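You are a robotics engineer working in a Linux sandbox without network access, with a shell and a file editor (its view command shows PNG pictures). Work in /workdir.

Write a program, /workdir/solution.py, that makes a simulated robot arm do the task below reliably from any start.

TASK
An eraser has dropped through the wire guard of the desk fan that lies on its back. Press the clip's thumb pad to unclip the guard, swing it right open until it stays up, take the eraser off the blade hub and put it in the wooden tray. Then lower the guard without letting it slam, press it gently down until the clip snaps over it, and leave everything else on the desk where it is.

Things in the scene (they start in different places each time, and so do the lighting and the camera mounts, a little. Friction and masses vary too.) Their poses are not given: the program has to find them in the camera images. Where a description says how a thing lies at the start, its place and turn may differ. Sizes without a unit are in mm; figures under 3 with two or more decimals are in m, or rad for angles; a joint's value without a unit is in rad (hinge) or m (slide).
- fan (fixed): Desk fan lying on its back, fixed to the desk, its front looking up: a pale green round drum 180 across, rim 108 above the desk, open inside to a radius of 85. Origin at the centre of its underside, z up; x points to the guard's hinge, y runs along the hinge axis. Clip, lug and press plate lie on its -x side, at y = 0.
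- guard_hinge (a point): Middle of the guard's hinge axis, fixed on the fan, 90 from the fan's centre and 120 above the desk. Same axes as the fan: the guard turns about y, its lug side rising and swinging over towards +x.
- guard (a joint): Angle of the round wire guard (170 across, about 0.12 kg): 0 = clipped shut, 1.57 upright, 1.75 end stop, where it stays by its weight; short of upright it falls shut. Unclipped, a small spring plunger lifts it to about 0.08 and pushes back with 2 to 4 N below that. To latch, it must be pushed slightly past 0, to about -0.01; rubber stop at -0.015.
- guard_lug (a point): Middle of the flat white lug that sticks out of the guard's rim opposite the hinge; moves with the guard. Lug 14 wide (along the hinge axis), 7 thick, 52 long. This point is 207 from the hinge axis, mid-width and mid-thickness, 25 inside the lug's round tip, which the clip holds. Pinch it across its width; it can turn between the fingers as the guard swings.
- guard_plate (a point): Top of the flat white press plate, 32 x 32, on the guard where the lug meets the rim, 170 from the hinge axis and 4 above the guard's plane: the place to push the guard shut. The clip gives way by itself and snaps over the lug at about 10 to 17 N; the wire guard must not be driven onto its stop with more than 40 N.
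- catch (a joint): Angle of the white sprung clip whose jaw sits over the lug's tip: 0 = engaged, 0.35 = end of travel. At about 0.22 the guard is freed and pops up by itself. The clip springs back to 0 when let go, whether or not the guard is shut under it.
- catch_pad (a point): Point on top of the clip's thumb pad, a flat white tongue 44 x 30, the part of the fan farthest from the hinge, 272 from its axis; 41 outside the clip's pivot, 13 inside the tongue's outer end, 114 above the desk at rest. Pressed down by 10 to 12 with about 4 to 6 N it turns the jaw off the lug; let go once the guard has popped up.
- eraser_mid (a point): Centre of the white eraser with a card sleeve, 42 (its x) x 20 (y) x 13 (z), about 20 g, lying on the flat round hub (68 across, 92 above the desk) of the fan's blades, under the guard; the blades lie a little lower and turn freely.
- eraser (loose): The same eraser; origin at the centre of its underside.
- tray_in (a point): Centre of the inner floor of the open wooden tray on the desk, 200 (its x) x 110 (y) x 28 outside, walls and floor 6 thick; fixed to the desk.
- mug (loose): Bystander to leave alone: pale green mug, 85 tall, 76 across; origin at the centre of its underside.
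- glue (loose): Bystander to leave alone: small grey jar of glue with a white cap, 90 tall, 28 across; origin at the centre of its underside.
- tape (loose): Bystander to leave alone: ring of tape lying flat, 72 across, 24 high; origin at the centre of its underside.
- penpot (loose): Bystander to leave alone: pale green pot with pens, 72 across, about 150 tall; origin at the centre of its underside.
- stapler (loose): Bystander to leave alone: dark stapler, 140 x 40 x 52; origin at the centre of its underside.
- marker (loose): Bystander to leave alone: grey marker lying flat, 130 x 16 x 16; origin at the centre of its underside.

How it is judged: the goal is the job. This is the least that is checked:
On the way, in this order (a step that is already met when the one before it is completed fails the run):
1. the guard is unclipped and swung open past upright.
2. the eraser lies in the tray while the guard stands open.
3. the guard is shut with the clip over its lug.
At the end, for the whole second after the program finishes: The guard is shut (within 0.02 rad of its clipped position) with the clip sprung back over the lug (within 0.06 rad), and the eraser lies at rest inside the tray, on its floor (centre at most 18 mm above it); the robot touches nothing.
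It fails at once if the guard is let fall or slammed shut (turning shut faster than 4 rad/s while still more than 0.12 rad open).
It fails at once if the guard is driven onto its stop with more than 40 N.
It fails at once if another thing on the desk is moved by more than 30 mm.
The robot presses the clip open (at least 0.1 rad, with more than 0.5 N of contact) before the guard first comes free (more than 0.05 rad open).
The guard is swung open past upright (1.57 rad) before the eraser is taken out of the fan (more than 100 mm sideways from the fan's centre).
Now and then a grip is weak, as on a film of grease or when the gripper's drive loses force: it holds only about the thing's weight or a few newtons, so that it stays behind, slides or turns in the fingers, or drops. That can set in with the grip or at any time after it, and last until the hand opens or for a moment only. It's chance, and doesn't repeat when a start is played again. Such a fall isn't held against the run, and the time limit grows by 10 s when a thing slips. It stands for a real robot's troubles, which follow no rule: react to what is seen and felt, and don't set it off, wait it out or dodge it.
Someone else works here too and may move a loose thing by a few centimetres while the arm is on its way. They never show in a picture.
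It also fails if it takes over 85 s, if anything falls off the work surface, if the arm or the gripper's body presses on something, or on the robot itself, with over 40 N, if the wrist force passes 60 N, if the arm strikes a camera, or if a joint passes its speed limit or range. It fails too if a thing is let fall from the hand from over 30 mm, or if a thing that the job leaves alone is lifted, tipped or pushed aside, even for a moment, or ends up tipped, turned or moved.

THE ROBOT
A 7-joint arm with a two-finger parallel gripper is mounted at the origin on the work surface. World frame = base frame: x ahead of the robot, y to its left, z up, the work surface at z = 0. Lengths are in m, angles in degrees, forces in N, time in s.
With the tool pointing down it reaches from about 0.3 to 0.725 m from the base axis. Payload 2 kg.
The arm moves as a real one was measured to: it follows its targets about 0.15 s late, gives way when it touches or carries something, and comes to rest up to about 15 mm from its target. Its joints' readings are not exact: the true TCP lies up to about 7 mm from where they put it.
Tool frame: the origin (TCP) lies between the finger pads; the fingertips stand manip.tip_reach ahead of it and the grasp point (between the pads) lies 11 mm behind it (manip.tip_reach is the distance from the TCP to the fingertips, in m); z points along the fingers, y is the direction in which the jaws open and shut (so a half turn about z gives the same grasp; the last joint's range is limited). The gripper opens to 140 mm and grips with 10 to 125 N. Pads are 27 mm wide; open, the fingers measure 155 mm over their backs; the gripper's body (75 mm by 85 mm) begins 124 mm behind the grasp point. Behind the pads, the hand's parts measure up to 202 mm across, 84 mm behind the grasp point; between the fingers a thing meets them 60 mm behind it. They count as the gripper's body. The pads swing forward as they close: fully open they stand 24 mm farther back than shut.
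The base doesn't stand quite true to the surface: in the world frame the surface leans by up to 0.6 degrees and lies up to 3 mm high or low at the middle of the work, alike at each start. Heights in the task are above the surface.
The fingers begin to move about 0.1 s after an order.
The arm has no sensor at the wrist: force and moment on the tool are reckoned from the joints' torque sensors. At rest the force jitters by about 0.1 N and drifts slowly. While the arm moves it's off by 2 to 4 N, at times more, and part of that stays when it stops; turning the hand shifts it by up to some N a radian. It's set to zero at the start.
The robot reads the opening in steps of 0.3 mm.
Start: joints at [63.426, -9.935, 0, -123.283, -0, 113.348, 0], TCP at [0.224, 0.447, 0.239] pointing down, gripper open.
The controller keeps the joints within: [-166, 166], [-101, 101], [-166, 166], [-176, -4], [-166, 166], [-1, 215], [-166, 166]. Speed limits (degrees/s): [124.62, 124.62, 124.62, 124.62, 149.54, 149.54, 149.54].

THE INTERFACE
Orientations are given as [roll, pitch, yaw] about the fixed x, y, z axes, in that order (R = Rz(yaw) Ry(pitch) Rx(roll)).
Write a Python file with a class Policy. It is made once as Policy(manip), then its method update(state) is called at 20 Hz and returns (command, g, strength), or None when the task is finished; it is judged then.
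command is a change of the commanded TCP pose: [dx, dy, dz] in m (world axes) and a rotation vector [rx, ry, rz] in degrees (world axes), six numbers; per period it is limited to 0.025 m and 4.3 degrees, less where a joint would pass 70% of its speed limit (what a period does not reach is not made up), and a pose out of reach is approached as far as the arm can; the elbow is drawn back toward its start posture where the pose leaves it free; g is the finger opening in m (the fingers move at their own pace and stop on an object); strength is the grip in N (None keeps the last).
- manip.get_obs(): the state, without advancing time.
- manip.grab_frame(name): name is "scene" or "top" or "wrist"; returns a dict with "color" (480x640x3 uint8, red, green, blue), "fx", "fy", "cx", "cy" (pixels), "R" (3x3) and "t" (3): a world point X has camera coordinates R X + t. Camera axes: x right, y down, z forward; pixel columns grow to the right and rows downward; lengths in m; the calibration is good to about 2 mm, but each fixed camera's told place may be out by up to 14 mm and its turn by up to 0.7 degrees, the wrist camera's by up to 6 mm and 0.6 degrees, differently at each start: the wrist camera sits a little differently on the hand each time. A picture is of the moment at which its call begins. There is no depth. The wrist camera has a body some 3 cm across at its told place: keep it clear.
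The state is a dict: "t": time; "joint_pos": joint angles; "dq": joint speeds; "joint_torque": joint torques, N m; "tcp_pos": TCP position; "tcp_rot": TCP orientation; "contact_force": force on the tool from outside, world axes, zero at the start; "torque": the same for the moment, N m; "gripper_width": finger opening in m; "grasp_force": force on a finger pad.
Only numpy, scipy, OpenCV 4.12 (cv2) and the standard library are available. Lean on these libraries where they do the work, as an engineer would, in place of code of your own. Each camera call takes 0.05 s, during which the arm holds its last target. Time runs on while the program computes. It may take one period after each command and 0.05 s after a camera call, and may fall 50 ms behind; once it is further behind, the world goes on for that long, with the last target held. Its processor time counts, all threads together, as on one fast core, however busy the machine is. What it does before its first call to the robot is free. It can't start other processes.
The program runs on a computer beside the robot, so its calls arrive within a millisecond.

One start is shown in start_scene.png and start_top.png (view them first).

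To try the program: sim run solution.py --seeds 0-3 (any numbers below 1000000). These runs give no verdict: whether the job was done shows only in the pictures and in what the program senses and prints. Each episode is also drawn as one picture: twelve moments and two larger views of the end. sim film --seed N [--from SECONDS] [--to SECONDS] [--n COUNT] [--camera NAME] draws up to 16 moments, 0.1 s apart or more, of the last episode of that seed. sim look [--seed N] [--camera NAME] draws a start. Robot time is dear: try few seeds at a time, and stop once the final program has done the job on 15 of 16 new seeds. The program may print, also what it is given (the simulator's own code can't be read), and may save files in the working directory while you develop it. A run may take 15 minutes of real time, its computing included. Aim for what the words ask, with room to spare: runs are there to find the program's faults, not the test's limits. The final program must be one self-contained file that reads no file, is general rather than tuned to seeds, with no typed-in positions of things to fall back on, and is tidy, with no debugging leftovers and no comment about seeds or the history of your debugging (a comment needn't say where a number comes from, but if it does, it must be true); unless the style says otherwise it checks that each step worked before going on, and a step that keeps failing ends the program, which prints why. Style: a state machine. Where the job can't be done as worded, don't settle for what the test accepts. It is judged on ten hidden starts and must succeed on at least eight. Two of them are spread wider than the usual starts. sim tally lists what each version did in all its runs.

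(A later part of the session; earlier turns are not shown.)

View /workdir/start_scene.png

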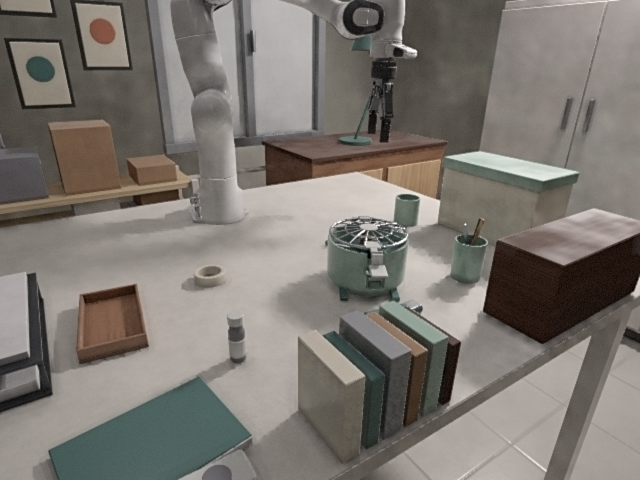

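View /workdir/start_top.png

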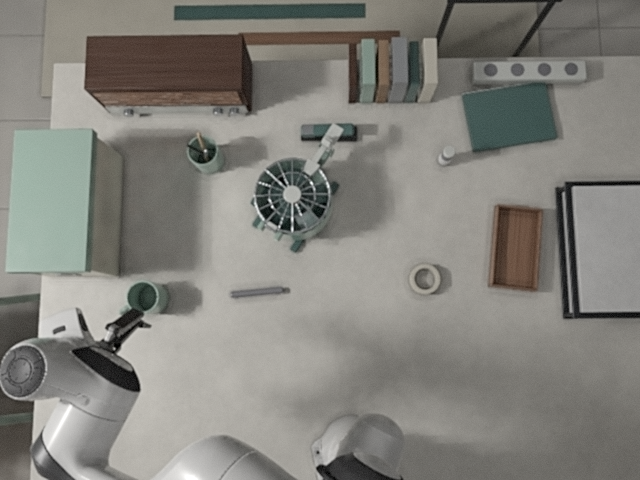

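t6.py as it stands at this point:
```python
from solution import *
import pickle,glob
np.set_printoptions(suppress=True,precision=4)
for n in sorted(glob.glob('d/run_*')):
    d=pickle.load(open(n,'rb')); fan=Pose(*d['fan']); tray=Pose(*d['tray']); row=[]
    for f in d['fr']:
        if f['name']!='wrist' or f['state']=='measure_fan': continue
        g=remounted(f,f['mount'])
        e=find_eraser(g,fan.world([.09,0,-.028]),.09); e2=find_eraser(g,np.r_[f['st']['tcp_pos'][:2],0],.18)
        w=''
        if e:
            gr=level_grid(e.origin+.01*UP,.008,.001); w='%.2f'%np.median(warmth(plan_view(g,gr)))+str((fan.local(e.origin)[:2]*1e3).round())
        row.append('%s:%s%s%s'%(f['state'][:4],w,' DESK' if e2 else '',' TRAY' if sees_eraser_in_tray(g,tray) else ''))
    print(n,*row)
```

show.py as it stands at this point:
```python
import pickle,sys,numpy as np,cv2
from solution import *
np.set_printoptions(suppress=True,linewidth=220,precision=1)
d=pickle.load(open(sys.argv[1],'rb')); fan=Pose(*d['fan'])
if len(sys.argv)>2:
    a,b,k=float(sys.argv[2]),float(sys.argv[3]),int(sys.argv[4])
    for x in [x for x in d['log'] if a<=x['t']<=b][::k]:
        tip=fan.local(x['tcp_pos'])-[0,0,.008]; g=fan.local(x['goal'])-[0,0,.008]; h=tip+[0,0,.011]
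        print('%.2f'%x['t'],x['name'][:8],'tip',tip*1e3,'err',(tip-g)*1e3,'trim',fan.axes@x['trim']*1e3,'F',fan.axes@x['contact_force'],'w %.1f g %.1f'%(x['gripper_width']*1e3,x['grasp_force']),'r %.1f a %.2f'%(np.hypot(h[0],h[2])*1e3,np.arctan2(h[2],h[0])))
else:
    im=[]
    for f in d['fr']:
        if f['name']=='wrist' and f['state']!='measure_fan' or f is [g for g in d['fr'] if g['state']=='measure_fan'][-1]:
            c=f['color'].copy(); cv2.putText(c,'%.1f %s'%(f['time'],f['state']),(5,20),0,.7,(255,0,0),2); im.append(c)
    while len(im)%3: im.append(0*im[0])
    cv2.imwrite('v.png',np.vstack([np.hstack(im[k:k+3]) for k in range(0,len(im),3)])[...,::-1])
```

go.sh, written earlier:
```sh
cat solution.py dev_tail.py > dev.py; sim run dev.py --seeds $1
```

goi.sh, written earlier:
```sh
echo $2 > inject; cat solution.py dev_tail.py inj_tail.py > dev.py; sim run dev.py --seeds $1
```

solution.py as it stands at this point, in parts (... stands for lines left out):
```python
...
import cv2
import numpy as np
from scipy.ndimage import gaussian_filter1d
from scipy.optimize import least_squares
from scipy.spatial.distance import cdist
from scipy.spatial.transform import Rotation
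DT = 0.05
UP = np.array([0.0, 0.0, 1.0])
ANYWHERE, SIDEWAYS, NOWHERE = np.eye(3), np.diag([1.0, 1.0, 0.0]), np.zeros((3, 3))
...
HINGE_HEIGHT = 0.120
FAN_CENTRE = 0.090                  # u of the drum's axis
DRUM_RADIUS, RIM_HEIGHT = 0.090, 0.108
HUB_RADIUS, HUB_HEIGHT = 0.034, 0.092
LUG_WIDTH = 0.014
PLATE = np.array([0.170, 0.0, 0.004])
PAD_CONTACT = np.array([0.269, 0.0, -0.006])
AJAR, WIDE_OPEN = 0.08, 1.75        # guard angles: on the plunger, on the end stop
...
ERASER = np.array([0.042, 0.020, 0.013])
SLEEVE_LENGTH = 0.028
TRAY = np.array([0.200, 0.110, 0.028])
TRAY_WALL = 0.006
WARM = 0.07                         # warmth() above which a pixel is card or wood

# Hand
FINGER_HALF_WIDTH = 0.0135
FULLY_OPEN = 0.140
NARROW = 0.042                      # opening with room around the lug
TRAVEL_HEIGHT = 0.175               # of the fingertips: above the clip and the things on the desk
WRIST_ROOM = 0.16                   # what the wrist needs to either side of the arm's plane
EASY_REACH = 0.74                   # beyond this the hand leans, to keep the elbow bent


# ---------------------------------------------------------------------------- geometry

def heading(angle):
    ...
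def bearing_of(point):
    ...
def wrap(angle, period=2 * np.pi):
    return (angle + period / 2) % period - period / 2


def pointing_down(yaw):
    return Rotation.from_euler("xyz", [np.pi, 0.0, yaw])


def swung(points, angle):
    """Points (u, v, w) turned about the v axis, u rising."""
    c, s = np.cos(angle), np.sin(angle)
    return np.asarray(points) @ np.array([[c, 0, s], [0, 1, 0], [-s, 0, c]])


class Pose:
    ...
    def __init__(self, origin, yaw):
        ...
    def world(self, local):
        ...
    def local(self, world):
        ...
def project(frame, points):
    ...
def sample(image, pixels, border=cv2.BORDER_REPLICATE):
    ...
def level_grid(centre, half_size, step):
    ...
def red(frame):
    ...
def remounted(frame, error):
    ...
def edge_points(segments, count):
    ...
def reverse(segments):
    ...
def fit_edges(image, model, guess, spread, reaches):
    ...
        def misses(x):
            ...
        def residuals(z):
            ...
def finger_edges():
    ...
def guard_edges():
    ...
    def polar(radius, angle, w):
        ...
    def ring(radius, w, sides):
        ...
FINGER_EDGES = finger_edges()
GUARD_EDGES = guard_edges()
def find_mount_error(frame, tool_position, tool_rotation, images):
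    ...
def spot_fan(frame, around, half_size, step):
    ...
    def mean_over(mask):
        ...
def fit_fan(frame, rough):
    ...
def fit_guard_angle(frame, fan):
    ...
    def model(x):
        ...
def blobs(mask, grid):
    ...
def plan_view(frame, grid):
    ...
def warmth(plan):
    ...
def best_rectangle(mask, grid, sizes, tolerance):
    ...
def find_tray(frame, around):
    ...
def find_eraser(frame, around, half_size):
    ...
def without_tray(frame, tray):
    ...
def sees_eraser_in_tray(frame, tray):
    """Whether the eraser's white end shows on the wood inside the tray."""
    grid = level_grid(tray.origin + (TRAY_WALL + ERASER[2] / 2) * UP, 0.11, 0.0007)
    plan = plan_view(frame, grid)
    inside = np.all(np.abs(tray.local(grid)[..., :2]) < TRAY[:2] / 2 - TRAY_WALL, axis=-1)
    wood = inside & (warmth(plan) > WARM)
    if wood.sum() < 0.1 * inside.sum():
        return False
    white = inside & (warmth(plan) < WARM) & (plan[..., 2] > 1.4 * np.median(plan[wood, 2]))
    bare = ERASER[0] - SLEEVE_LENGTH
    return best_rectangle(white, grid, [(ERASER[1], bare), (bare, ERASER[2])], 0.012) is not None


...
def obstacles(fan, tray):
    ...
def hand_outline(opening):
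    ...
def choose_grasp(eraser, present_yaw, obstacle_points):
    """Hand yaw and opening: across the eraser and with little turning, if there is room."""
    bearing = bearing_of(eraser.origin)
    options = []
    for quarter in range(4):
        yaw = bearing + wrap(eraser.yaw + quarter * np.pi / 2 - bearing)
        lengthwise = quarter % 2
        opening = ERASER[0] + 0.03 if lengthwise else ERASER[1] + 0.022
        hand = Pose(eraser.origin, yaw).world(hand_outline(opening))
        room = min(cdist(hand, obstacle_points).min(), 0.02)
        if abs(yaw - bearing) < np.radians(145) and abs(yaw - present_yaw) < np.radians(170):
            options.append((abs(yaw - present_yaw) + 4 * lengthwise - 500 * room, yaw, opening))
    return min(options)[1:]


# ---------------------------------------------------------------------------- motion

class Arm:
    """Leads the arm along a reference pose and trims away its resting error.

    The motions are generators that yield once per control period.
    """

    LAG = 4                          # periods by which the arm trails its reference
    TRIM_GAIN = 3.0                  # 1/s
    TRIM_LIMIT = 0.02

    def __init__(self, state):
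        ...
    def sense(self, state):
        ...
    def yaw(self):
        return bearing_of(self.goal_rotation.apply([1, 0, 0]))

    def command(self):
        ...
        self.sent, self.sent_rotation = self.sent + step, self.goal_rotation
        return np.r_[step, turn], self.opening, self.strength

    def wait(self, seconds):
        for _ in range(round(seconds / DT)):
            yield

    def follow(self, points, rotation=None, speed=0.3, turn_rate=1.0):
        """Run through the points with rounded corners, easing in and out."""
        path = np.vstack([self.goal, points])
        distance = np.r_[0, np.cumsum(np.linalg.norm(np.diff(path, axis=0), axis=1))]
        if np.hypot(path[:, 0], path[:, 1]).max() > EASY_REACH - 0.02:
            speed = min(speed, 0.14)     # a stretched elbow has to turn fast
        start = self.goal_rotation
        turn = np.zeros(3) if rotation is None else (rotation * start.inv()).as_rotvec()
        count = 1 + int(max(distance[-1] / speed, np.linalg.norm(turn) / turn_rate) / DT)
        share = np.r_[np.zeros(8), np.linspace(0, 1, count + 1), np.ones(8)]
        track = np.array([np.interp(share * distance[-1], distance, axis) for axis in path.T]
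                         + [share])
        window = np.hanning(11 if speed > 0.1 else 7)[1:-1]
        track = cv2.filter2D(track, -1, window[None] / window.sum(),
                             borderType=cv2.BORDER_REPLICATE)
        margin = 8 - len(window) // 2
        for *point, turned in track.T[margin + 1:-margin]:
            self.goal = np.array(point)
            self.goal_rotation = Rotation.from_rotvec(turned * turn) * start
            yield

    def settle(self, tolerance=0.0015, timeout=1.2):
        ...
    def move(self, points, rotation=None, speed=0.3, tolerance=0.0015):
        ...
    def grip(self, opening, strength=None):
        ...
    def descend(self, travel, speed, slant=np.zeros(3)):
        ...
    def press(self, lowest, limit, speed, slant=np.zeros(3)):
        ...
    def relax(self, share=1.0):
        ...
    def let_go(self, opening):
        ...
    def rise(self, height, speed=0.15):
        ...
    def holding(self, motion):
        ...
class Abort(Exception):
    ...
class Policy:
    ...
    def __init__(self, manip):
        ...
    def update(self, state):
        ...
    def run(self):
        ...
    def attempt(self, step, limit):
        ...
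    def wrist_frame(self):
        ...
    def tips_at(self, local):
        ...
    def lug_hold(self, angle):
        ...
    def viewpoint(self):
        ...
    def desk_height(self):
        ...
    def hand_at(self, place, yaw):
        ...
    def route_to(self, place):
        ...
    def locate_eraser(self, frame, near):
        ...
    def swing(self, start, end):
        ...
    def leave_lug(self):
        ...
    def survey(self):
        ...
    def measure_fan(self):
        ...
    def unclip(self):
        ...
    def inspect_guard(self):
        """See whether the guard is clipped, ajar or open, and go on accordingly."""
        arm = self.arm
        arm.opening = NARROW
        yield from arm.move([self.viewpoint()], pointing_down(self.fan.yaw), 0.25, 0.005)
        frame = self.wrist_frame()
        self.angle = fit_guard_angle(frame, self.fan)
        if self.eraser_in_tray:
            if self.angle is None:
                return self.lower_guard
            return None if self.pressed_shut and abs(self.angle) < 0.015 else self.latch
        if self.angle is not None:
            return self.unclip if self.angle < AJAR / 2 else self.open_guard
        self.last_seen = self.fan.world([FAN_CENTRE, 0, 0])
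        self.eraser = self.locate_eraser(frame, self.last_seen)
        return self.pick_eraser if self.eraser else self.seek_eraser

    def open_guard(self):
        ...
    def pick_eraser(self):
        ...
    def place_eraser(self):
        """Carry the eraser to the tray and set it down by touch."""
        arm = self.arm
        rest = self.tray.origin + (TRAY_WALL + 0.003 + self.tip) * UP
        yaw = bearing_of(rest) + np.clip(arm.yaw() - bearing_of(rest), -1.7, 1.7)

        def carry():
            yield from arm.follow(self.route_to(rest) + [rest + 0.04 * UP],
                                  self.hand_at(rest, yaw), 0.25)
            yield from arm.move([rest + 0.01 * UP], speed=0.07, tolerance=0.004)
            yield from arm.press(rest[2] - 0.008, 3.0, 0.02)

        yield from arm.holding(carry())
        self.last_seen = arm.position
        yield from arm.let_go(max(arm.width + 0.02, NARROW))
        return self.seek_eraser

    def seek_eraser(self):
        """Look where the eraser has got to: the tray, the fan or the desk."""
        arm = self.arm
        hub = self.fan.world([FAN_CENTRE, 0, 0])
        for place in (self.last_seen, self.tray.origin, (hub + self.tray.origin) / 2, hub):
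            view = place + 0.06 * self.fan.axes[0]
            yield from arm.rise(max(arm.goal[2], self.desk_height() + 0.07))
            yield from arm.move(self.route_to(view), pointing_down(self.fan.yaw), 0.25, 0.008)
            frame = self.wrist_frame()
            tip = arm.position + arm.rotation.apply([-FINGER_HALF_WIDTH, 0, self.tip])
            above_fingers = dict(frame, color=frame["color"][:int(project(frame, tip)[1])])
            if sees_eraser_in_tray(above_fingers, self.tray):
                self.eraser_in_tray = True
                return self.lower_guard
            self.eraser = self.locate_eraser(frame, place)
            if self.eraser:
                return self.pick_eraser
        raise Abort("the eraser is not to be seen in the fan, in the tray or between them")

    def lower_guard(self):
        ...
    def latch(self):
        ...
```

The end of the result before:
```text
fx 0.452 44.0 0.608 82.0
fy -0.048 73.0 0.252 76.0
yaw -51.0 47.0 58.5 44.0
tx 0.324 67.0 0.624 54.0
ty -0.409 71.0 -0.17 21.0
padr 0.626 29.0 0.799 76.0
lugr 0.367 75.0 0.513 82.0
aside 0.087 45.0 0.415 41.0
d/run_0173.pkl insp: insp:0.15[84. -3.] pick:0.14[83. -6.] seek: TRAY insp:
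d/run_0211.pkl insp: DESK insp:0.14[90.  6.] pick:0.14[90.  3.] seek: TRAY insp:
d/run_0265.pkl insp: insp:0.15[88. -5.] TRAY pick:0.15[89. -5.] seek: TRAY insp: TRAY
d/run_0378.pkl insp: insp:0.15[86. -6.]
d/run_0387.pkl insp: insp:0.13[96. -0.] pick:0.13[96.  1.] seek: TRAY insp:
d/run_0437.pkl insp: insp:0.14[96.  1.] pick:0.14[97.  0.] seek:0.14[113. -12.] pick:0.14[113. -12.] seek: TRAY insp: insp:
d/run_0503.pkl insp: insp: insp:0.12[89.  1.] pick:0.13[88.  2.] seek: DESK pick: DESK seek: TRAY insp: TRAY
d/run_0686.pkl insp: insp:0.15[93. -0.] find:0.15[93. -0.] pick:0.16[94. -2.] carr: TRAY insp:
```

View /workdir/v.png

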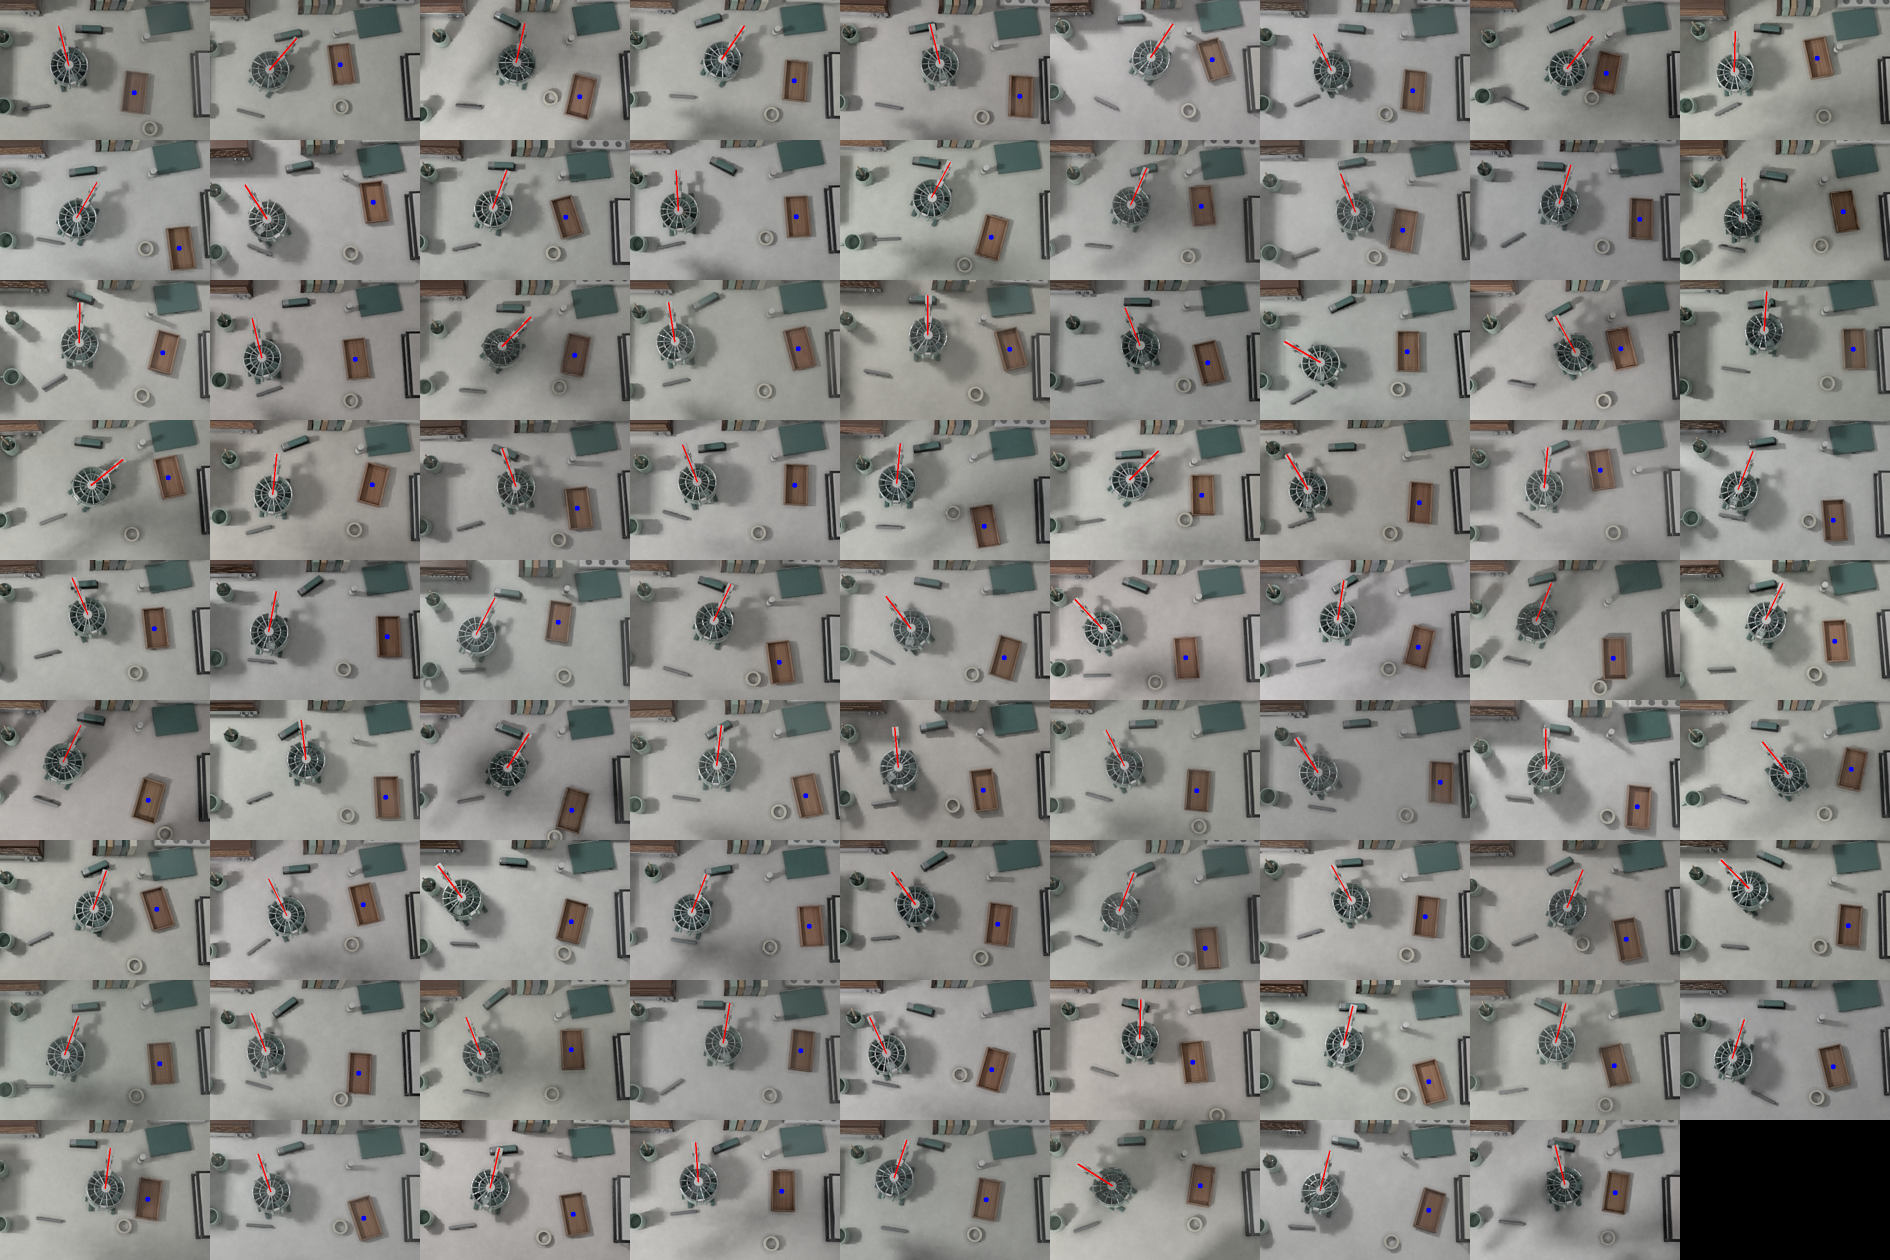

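```bash
cd /workdir; python3 - <<'E'
from solution import *
import pickle
out=[]
for n,i in (('0265',1),('0265',3),('0173',3),('0387',3),('0211',3),('0503',6),('0437',5),('0686',4)):
    d=pickle.load(open(f'd/run_{n}.pkl','rb')); tray=Pose(*d['tray'])
    f=[f for f in d['fr'] if f['name']=='wrist' and f['state']!='measure_fan'][i]; g=remounted(f,f['mount'])
    grid=level_grid(tray.origin+.0125*UP,.11,.0007); p=plan_view(g,grid); inside=np.all(np.abs(tray.local(grid)[...,:2])<TRAY[:2]/2-TRAY_WALL,axis=-1)
    wood=inside&(warmth(p)>WARM); white=inside&(warmth(p)<WARM)&(p[...,2]>1.4*np.median(p[wood,2]))
    print(n,np.median(p[wood],0),np.median(p[white],0),[(round(l*1e3),round(w*1e3)) for _,l,w,a in blobs(white,grid) if a>2e-5])
    q=p.clip(0,255).astype('u1'); m=q.copy(); m[white]=(0,0,255); m[~inside]//=2; out.append(np.vstack([q,m]))
cv2.imwrite('v2.png',np.vstack([np.hstack(out[:4]),np.hstack(out[4:])])[...,::-1])
E
bash go.sh 44,45,76
```

View /workdir/v2.png

```text
0265 [141.65994 106.26496  79.69495] [150.21843 141.29762 135.20985] [(23, 3), (88, 3), (20, 3), (99, 4)]
0265 [128.66414   94.5295    69.389656] [199.04166 196.92323 196.21577] [(21, 15)]
0173 [126.37239  93.33328  69.01865] [183.74124 181.75215 179.69269] [(20, 14), (17, 3)]
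0387 [107.41569  81.38372  65.66777] [175.09714 174.58545 172.77432] [(17, 3), (20, 15)]
0211 [138.3246   102.427055  81.302414] [200.62685 201.13942 205.95639] [(21, 16)]
0503 [124.40423  94.64012  74.60809] [189.03725 191.3297  187.91296] [(18, 3), (20, 15)]
0437 [121.65343   91.00873   71.836365] [189.28247 189.09787 191.02716] [(20, 15)]
0686 [136.82774  100.417946  79.247505] [174.98804 168.38997 165.56764] [(19, 6), (20, 14), (183, 15)]
seed 44: ran (50.2 s)
  peaks (forces smoothed over 0.04 s; joint_speed as a share of its limit): {'wrist_N': 14.81, 'joint_speed': 0.37}
  printed:
    0.0 survey > 0.1 measure_fan > 2.7 unclip > 7.5 inspect_guard > 8.8 open_guard > 17.6 inspect_guard > 19.6 pick_eraser > 23.1 place_eraser > 28.4 seek_eraser > 31.0 lower_guard > 40.2 latch > 47.9 inspect_guard
    end 48.9 d/run_0565.pkl fan [0.4207 0.0779 0.1219] 0.9794369976131598 tray [ 0.5289 -0.2658  0.0019] -0.04834938998476579 angle 0.010515143153134676
    shares [1.0, 0.9, 0.95, 0.95, 0.24, 0.21, 0.93, 0.94]
    open end [-44.5  -4.6 200.6] lower start [-43.2  -5.  192.9] end [210.2   1.5   3.7] latch maxF 15.2 g 7.3 low 1.0 q4 -92 q7 77
seed 45: ran (49.6 s, 0.05 s of it while the program computed)
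  peaks (forces smoothed over 0.04 s; joint_speed as a share of its limit): {'wrist_N': 13.63, 'joint_speed': 0.51}
  printed:
    0.0 survey > 0.1 measure_fan > 3.5 unclip > 8.4 inspect_guard > 9.7 open_guard > 17.8 inspect_guard > 19.9 pick_eraser > 23.6 place_eraser > 28.1 seek_eraser > 30.6 lower_guard > 39.7 latch > 47.2 inspect_guard
    end 48.2 d/run_0403.pkl fan [ 0.4218 -0.0822  0.1225] 0.462521841423146 tray [ 0.5434 -0.2718  0.0025] 0.1973954973674905 angle 0.0001892660873441258
    shares [1.0, 0.97, 0.97, 0.97, 0.21, 0.25, 0.97, 0.97]
    open end [-43.3  -4.4 199. ] lower start [-42.   -5.  192.3] end [210.7   1.1   2.5] latch maxF 14.0 g 6.7 low 0.6 q4 -86 q7 102
seed 76: ran (52.65 s)
  peaks (forces smoothed over 0.04 s; joint_speed as a share of its limit): {'wrist_N': 14.47, 'joint_speed': 0.43}
  printed:
    0.0 survey > 0.1 measure_fan > 3.4 unclip > 9.1 inspect_guard > 11.2 open_guard > 19.6 inspect_guard > 21.6 pick_eraser > 25.1 place_eraser > 31.9 seek_eraser > 34.2 lower_guard > 42.8 latch > 50.3 inspect_guard
    end 51.3 d/run_0430.pkl fan [0.4906 0.1725 0.1224] 0.6179739639144182 tray [ 0.4729 -0.2864  0.0024] -0.2593317027330819 angle 0.0021432787146374427
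    shares [1.0, 0.92, 0.96, 0.97, 0.17, 0.2, 0.95, 0.95]
    open end [-41.8  -4.2 200.8] lower start [-43.2  -5.  192.7] end [209.4   1.5   1.4] latch maxF 14.2 g 7.2 low 0.1 q4 -63 q7 61
seed 44 drawn, picture: /workdir/pics/film_14_44.png
seed 45 drawn, picture: /workdir/pics/film_14_45.png
seed 76 drawn, picture: /workdir/pics/film_14_76.png
3 run
```

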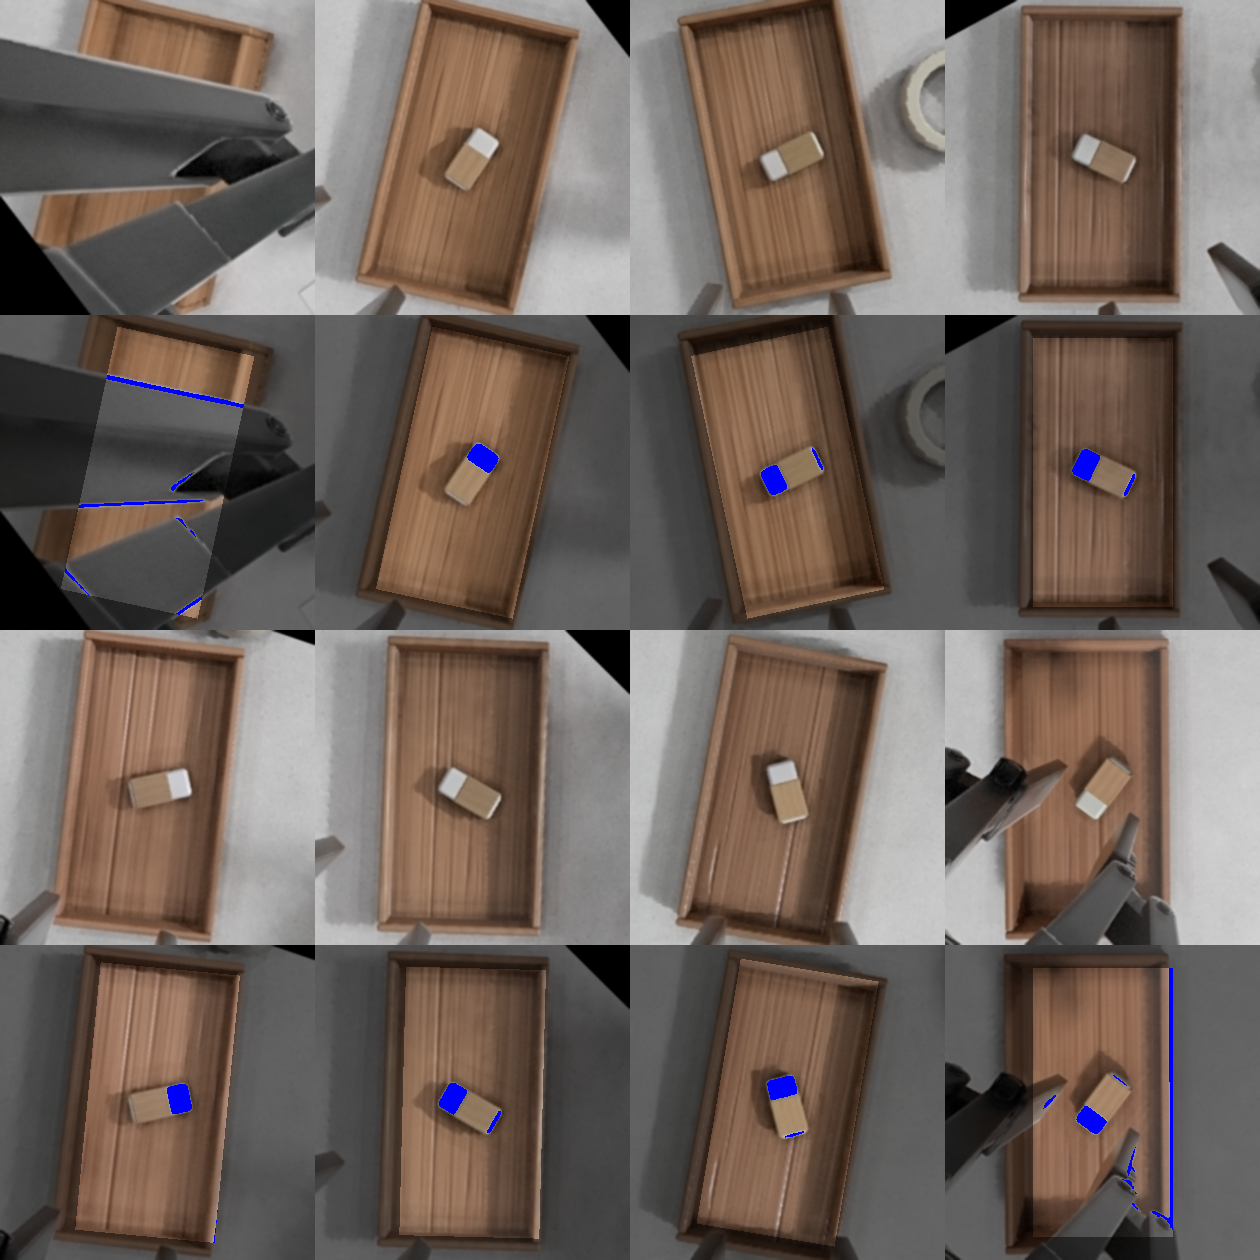

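```bash
cd /workdir; sed -i 's/(plan\[..., 2\] > 1.4 \* np.median(plan\[wood, 2\]))/(plan[..., 2] > np.median(plan[wood, 2]))/; s/(bare, ERASER\[2\])\], 0.012)/(bare, ERASER[2])], 0.008)/; s/abs(self.angle) < 0.015/abs(self.angle) < 0.02/' solution.py; python3 t6.py; sim film --seed 45 --from 23.5 --to 33 --n 12; sim film --seed 76 --from 2 --to 11 --n 8
```

View /workdir/pics/film_14_76.png

```text
d/run_0173.pkl insp: insp:0.15[84. -3.] pick:0.14[83. -6.] seek: TRAY insp:
d/run_0211.pkl insp: DESK insp:0.14[90.  6.] pick:0.14[90.  3.] seek: TRAY insp:
d/run_0265.pkl insp: insp:0.15[88. -5.] pick:0.15[89. -5.] seek: TRAY insp:
d/run_0378.pkl insp: insp:0.15[86. -6.]
d/run_0387.pkl insp: insp:0.13[96. -0.] pick:0.13[96.  1.] seek: TRAY insp:
d/run_0403.pkl insp: insp:0.15[90. -5.] pick:0.15[91. -5.] seek: TRAY insp: TRAY
d/run_0430.pkl insp: insp:0.13[95.  2.] pick:0.14[96.  1.] seek: TRAY insp:
d/run_0437.pkl insp: insp:0.14[96.  1.] pick:0.14[97.  0.] seek:0.14[113. -12.] pick:0.14[113. -12.] seek: TRAY insp: insp:
d/run_0503.pkl insp: insp: insp:0.12[89.  1.] pick:0.13[88.  2.] seek: DESK pick: DESK seek: TRAY insp: TRAY
d/run_0565.pkl insp: insp:0.15[94. -7.] pick:0.16[ 95. -10.] seek: DESK TRAY insp:
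d/run_0686.pkl insp: insp:0.15[93. -0.] find:0.15[93. -0.] pick:0.16[94. -2.] carr: TRAY insp:
picture: /workdir/pics/part_0_45.png
picture: /workdir/pics/part_1_76.png
```

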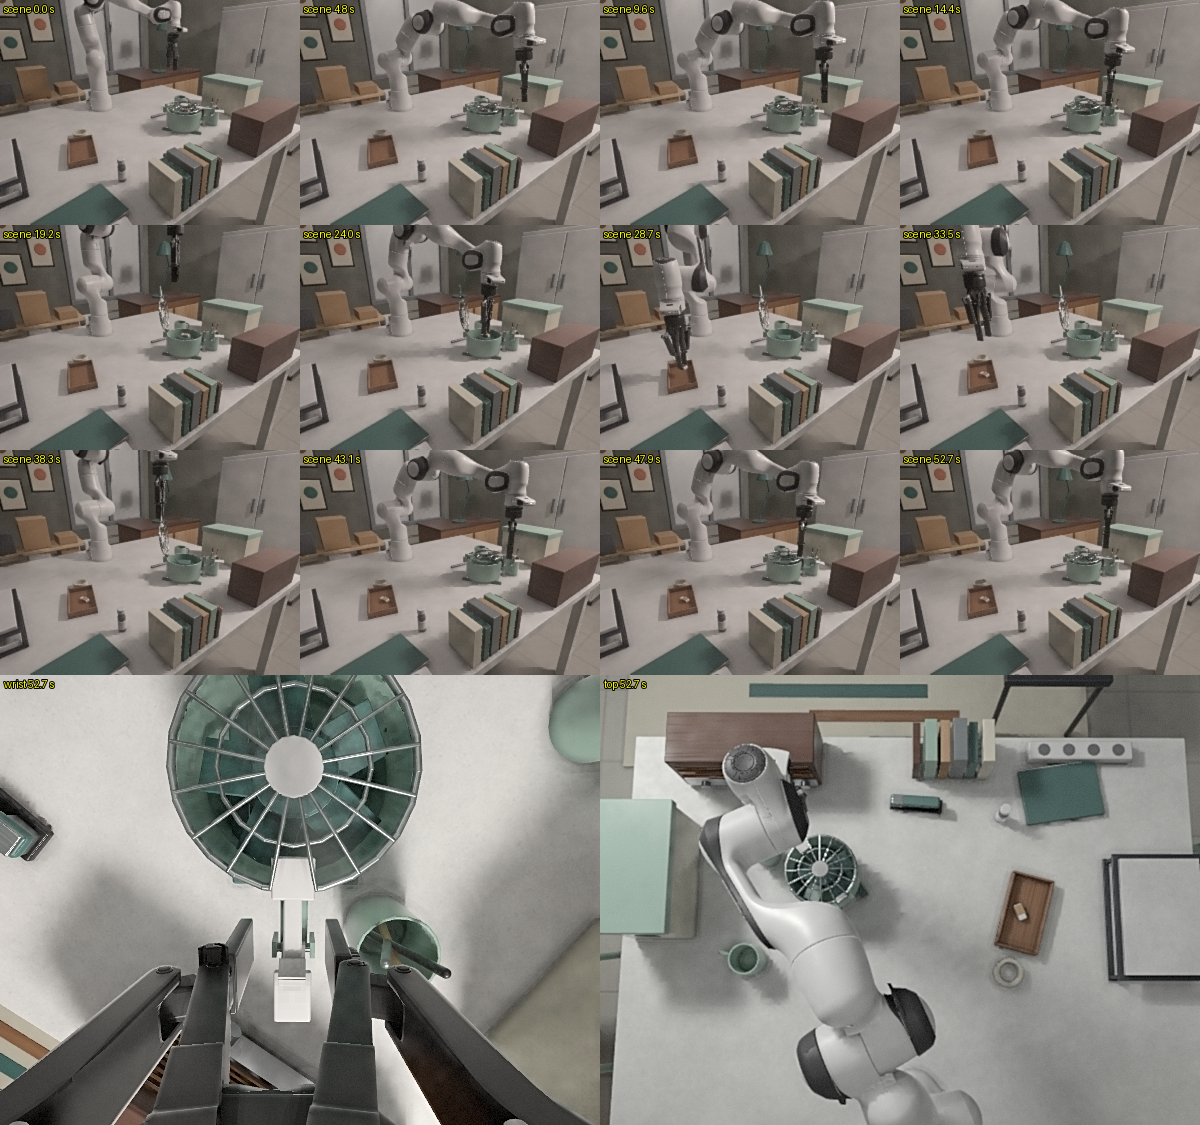

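```bash
cd /workdir; python3 show.py d/run_0430.pkl; sim film --seed 45 --from 25.5 --to 30 --n 6 --camera top; python3 show.py d/run_0403.pkl 25 30.6 4
```

View /workdir/v.png

View /workdir/pics/part_0_45.png

```text
picture: /workdir/pics/part_2_45.png
25.00 place_er tip [  66.2 -197.4   53.1] err [29.7 18.3  3.2] trim [ 0.5 -0.3  1.8] F [ 0.8 -0.3 -0.6] w 18.7 g 22.4 r 92.1 a 0.77
25.20 place_er tip [  29.8 -224.5   48.6] err [ 5.5 -0.7 33.4] trim [ 0.5 -0.3  1.8] F [-1.9 -0.8  0.8] w 18.7 g 22.4 r 66.6 a 1.11
25.40 place_er tip [  14.1 -223.2   19.8] err [-10.    0.7  53.6] trim [ 0.5 -0.3  1.8] F [-1.8 -0.8  2.2] w 18.7 g 22.4 r 33.9 a 1.14
25.60 place_er tip [  17.2 -218.1  -35.3] err [-7.   5.8 31.6] trim [ 0.5 -0.3  1.8] F [ 0.2 -0.5 -0.4] w 18.7 g 22.4 r 29.8 a -0.96
25.80 place_er tip [  16.5 -220.3  -72.1] err [-7.6  3.6 -0.8] trim [ 2.8 -1.8  3.8] F [-0.8 -0.9 -2. ] w 18.7 g 22.4 r 63.3 a -1.31
26.00 place_er tip [  19.9 -222.5  -73.3] err [-4.3  1.4  7.7] trim [ 6.  -2.8  6.1] F [-0.5 -0.5 -0.7] w 18.7 g 22.4 r 65.4 a -1.26
26.20 place_er tip [  24.3 -221.4  -73.9] err [ 0.1  2.5 20.4] trim [ 6.7 -3.9  4.2] F [-0.2 -0.1  0.2] w 18.7 g 22.4 r 67.4 a -1.20
26.40 place_er tip [  24.4 -222.4  -88.6] err [ 0.2  1.5 12.4] trim [ 6.5 -5.1  0.6] F [-1.   0.1  0.6] w 18.7 g 22.4 r 81.3 a -1.27
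26.60 place_er tip [  23.5 -223.9 -103.6] err [-0.7  0.  -2.6] trim [ 6.8 -5.5  0.3] F [-0.9  0.2 -0.1] w 18.7 g 22.4 r 95.5 a -1.32
26.80 place_er tip [  25.1 -224.6 -103.8] err [ 0.9 -0.7 -2.8] trim [ 6.6 -5.2  2.2] F [-1.1  0.2  0.7] w 18.7 g 22.4 r 96.1 a -1.31
27.00 place_er tip [  26.6 -225.2 -102.8] err [ 2.4 -1.3 -0.8] trim [ 5.5 -4.6  3.2] F [-1.   0.2  0.3] w 18.7 g 22.4 r 95.6 a -1.29
27.20 place_er tip [  26.7 -225.3 -102.6] err [ 2.5 -1.4  3.4] trim [ 3.9 -3.7  3.2] F [-1.1  0.2  0.2] w 18.7 g 22.4 r 95.4 a -1.29
27.40 place_er tip [  26.2 -224.8 -103. ] err [ 2.  -0.9  7. ] trim [ 2.6 -3.   3.2] F [-0.8  0.2  0.4] w 18.7 g 22.4 r 95.7 a -1.29
27.60 place_er tip [  24.5 -222.5 -106.1] err [0.3 1.4 7.9] trim [ 2.  -3.4  3.2] F [-0.5  0.4  0.1] w 18.7 g 22.4 r 98.2 a -1.32
27.80 place_er tip [  24.5 -222.4 -106.9] err [ 0.  0. -0.] trim [0. 0. 0.] F [-0.9  0.4  4.1] w 18.7 g 22.7 r 99.0 a -1.32
28.00 place_er tip [  24.8 -221.  -108. ] err [ 0.3  1.5 -1.1] trim [0. 0. 0.] F [-0.5 -0.2  0.3] w 40.2 g 0.0 r 100.1 a -1.32
28.20 seek_era tip [  25.1 -219.4 -109.4] err [ 0.6  3.1 -4.8] trim [-0.2 -1.4  1.1] F [-0.3 -0.6  0.4] w 42.0 g 0.0 r 101.6 a -1.32
28.40 seek_era tip [  24.9 -220.9 -107.9] err [  0.4   1.5 -22. ] trim [-0.5 -2.5  2.3] F [-0.1 -0.4 -0.5] w 42.0 g 0.0 r 100.0 a -1.32
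28.60 seek_era tip [  27.7 -228.9  -90.7] err [  3.2  -6.5 -27.7] trim [-0.5 -2.5  2.3] F [-0.3 -0.9 -0.1] w 42.0 g 0.0 r 84.4 a -1.24
28.80 seek_era tip [  29.4 -230.3  -63.6] err [ 4.9 -7.8 -5.6] trim [-1.9  0.8  3.2] F [-0.4  0.8  1.2] w 42.0 g 0.0 r 60.2 a -1.06
29.00 seek_era tip [  28.4 -227.6  -55.5] err [ 3.9 -5.2 -6.4] trim [-4.1  4.3  1.9] F [-0.5  0.7  0.7] w 42.0 g 0.0 r 52.7 a -1.00
29.20 seek_era tip [  27.1 -225.8  -53.9] err [  2.6  -3.4 -45.2] trim [-4.6  5.   1.7] F [-0.8 -0.2 -1.6] w 42.0 g 0.0 r 50.7 a -1.01
29.40 seek_era tip [  28.8 -225.1  -14.7] err [  0.7  -2.6 -51.8] trim [-4.6  5.   1.7] F [-0.5 -1.  -1.3] w 42.0 g 0.0 r 29.0 a -0.13
29.60 seek_era tip [  34.6 -218.3   42.2] err [-24.    4.1 -12.4] trim [-4.6  5.   1.7] F [-2.2 -1.1  1.9] w 42.0 g 0.0 r 63.5 a 0.99
29.80 seek_era tip [  58.9 -211.1   63.3] err [-24.   11.3   8.3] trim [-4.6  5.   1.7] F [-1.  -0.7  1.1] w 42.0 g 0.0 r 94.8 a 0.90
30.00 seek_era tip [  86.7 -210.5   55.4] err [ 2.4 11.9  0.4] trim [-4.   0.6 -0.7] F [ 0.6 -0.3  0.1] w 42.0 g 0.0 r 109.2 a 0.65
30.20 seek_era tip [  85.4 -221.3   50.1] err [ 1.1  1.1 -4.9] trim [-5.4 -1.6  1.7] F [-1.3 -1.9 -0. ] w 42.0 g 0.0 r 105.0 a 0.62
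30.40 seek_era tip [  83.8 -224.4   54.5] err [-0.5 -2.  -0.5] trim [-5.1 -0.8  3.1] F [-1.3 -1.3  0.5] w 42.0 g 0.0 r 106.3 a 0.66
```

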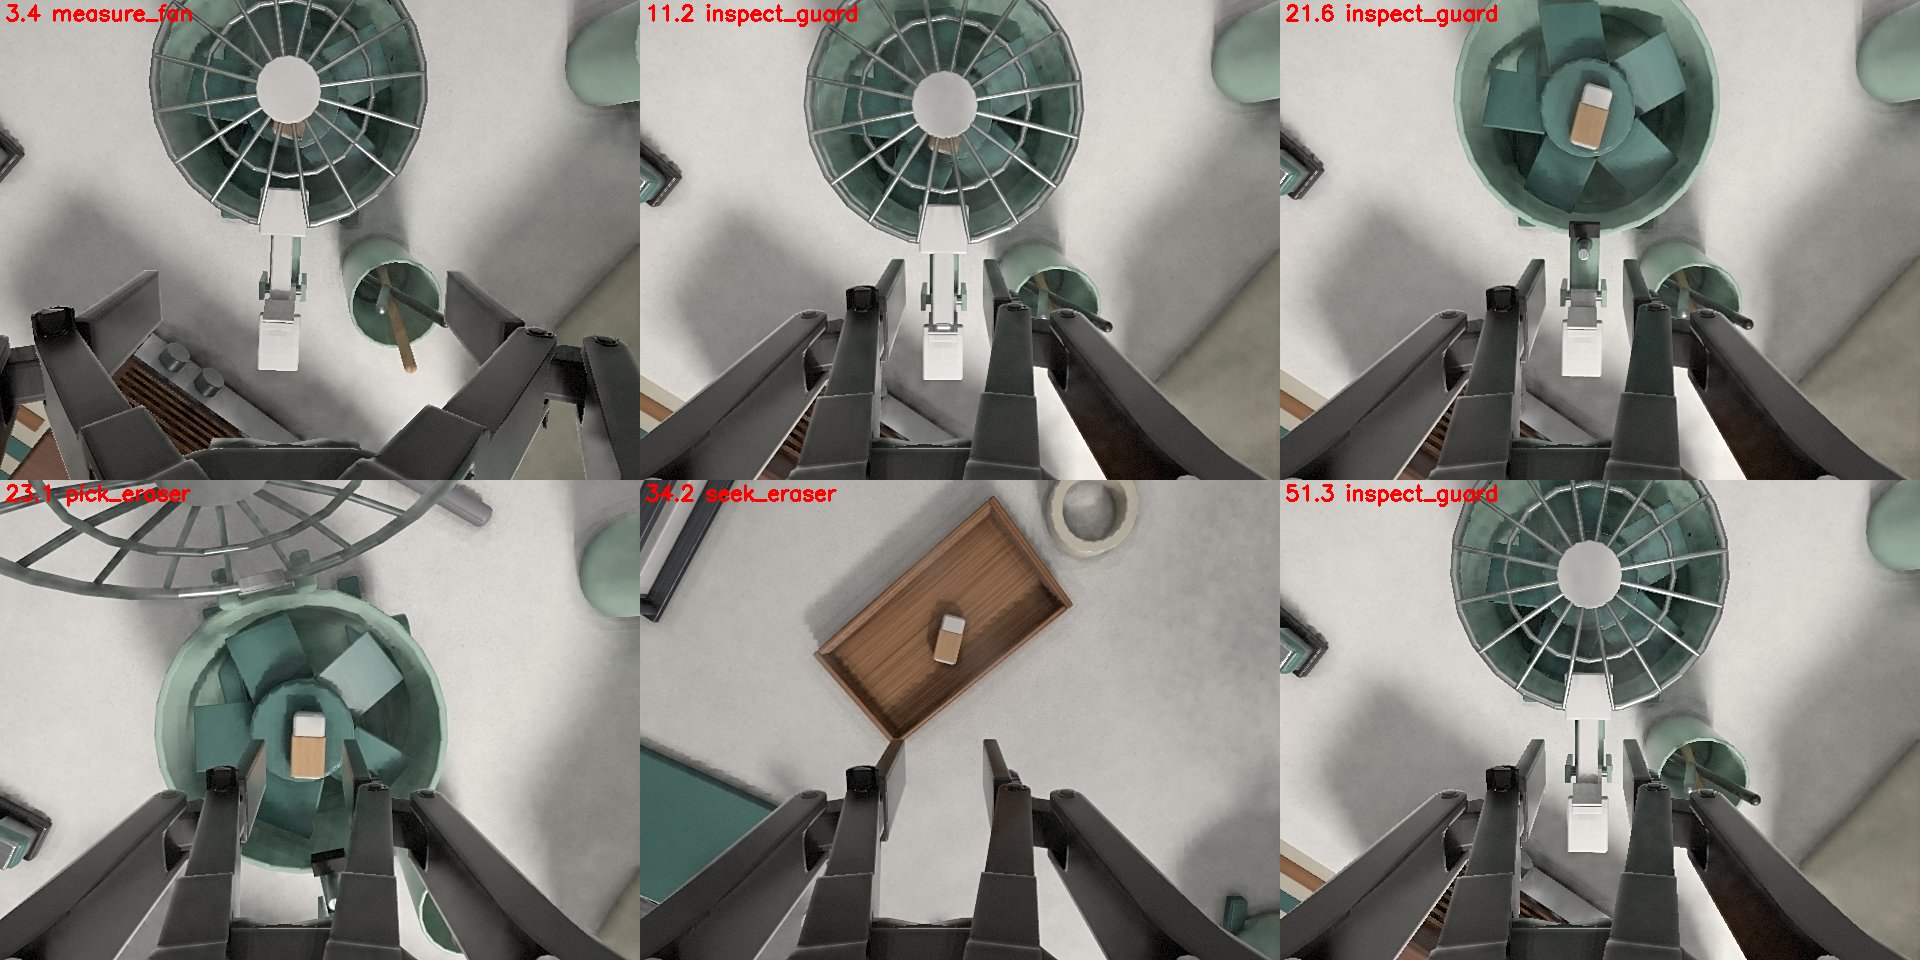

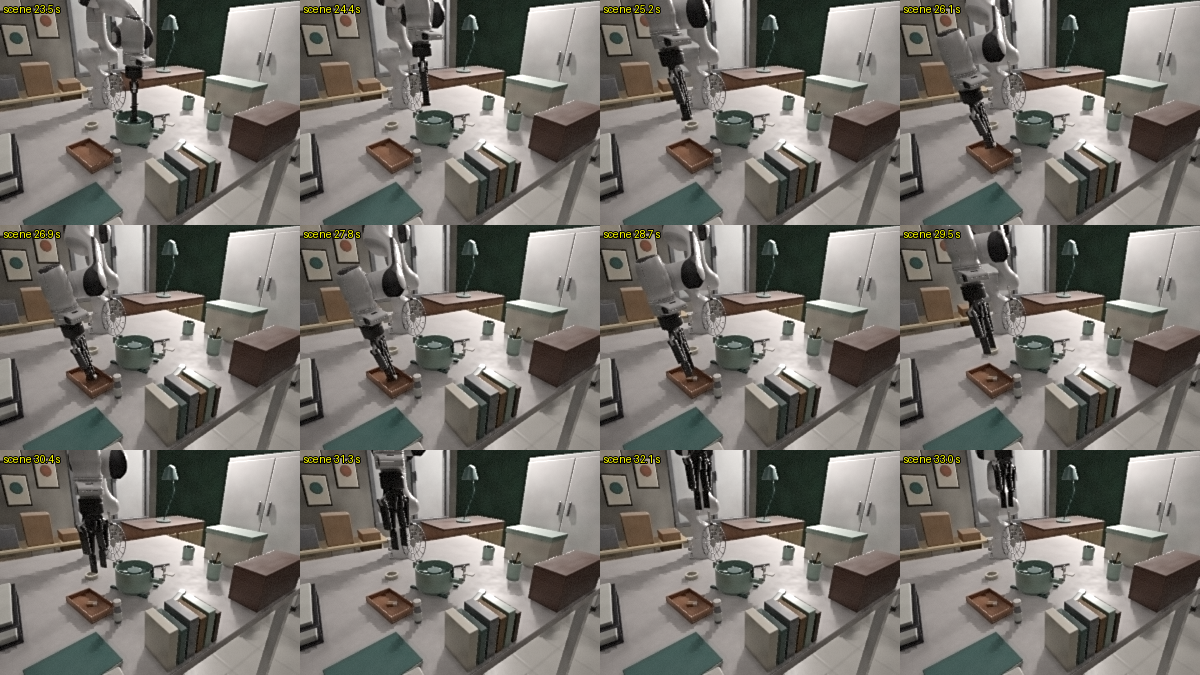

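```bash
cd /workdir; python3 - <<'E'
s=open('solution.py').read()
def rep(a,b):
    global s
    assert a in s,a
    s=s.replace(a,b)
rep("NARROW = 0.042 ","NARROW = 0.036 ")
rep("WRIST_ROOM = ","YAW_RANGE = np.radians(140)         # of the hand, either way from the arm's bearing\nWRIST_ROOM = ")
rep("if abs(yaw - bearing) < np.radians(145) and abs(yaw - present_yaw) < np.radians(170):","if abs(yaw - bearing) < YAW_RANGE:")
rep("def swung(points",'''def hand_yaw(position, rotation):
    """The hand's yaw, counted the way round that the last joint can go."""
    bearing = bearing_of(position)
    return bearing + wrap(bearing_of(rotation.apply([1, 0, 0])) - bearing)


def swung(points''')
rep("return bearing_of(self.goal_rotation.apply([1, 0, 0]))","return hand_yaw(self.goal, self.goal_rotation)")
rep("""        turn = np.zeros(3) if rotation is None else (rotation * start.inv()).as_rotvec()
        count = 1 + int(max(distance[-1] / speed, np.linalg.norm(turn) / turn_rate) / DT)
""","""        end = start if rotation is None else rotation
        spin = (hand_yaw(path[-1], end) - self.yaw()) * UP
        tilt = (end * (Rotation.from_rotvec(spin) * start).inv()).as_rotvec()
        count = 1 + int(max(distance[-1] / speed, np.linalg.norm(spin + tilt) / self.TURN_RATE) / DT)
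""")
rep("            self.goal_rotation = Rotation.from_rotvec(turned * turn) * start\n","            self.goal_rotation = (Rotation.from_rotvec(turned * tilt)\n                                  * Rotation.from_rotvec(turned * spin) * start)\n")
rep(", speed=0.3, turn_rate=1.0):",", speed=0.3):")
rep("    TRIM_LIMIT = 0.02\n","    TRIM_LIMIT = 0.02\n    TURN_RATE = 1.0                  # rad/s\n")
rep("""        yaw = bearing_of(rest) + np.clip(arm.yaw() - bearing_of(rest), -1.7, 1.7)
""","""        # With its jaws along the tray the hand stays clear of whatever stands beside it.
        yaw = arm.yaw() + wrap(self.tray.yaw + np.pi / 2 - arm.yaw(), np.pi)
        yaw = np.clip(yaw, bearing_of(rest) - YAW_RANGE, bearing_of(rest) + YAW_RANGE)
""")
rep("""            yield from arm.rise(max(arm.goal[2], self.desk_height() + 0.07))
""","")
rep("""        hub = self.fan.world([FAN_CENTRE, 0, 0])
        for place""","""        if arm.goal[2] < self.desk_height() + TRAVEL_HEIGHT - 0.05:
            yield from arm.rise(arm.goal[2] + 0.06)
        hub = self.fan.world([FAN_CENTRE, 0, 0])
        for place""")
open('solution.py','w').write(s)
E
bash goi.sh 7,8 "drop:0.022"
```

```text
seed 7: ran (35.25 s, 0.05 s of it while the program computed)
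  peaks (forces smoothed over 0.04 s; joint_speed as a share of its limit): {'wrist_N': 10.2, 'joint_speed': 0.44}
  printed:
    inject drop:0.022 24.2
    Giving up at 33.9 s: the eraser is not to be seen in the fan, in the tray or between them
    0.0 survey > 0.1 measure_fan > 3.9 unclip > 8.6 inspect_guard > 9.9 open_guard > 17.9 inspect_guard > 19.7 pick_eraser > 23.4 place_eraser > 25.1 seek_eraser
    end 33.9 d/run_0392.pkl fan [0.4717 0.2038 0.1211] -0.5787803317278932 tray [ 0.506  -0.378   0.0011] -0.1283232270253558 angle None
    shares [0.98, 0.96, 0.96, 0.96, 0.2, 0.14]
seed 8: ran (66.35 s, 0.05 s of it while the program computed)
  peaks (forces smoothed over 0.04 s; joint_speed as a share of its limit): {'wrist_N': 26.54, 'joint_speed': 0.41}
  printed:
    inject drop:0.022 25.15
    Giving up at 65.0 s: could not pick up the eraser in 6 tries
    0.0 survey > 0.1 measure_fan > 3.7 unclip > 8.7 inspect_guard > 10.2 open_guard > 18.5 inspect_guard > 20.9 pick_eraser > 24.4 place_eraser > 26.1 seek_eraser > 27.9 pick_eraser > 32.9 seek_eraser > 35.2 pick_eraser > 39.8 seek_eraser > 42.0 pick_eraser > 47.2 seek_eraser > 49.6 pick_eraser > 54.9 seek_eraser > 57.4 pick_eraser > 62.6 seek_eraser > 65.0 pick_eraser
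    end 65.0 d/run_0071.pkl fan [0.4431 0.0799 0.1216] 0.4690769866162663 tray [ 0.4118 -0.346   0.0016] -0.1555948205032296 angle None
    shares [0.96, 0.95, 0.96, 0.96, 0.17, 0.2]
seed 7 drawn, picture: /workdir/pics/film_16_7.png
seed 8 drawn, picture: /workdir/pics/film_16_8.png
2 run
```

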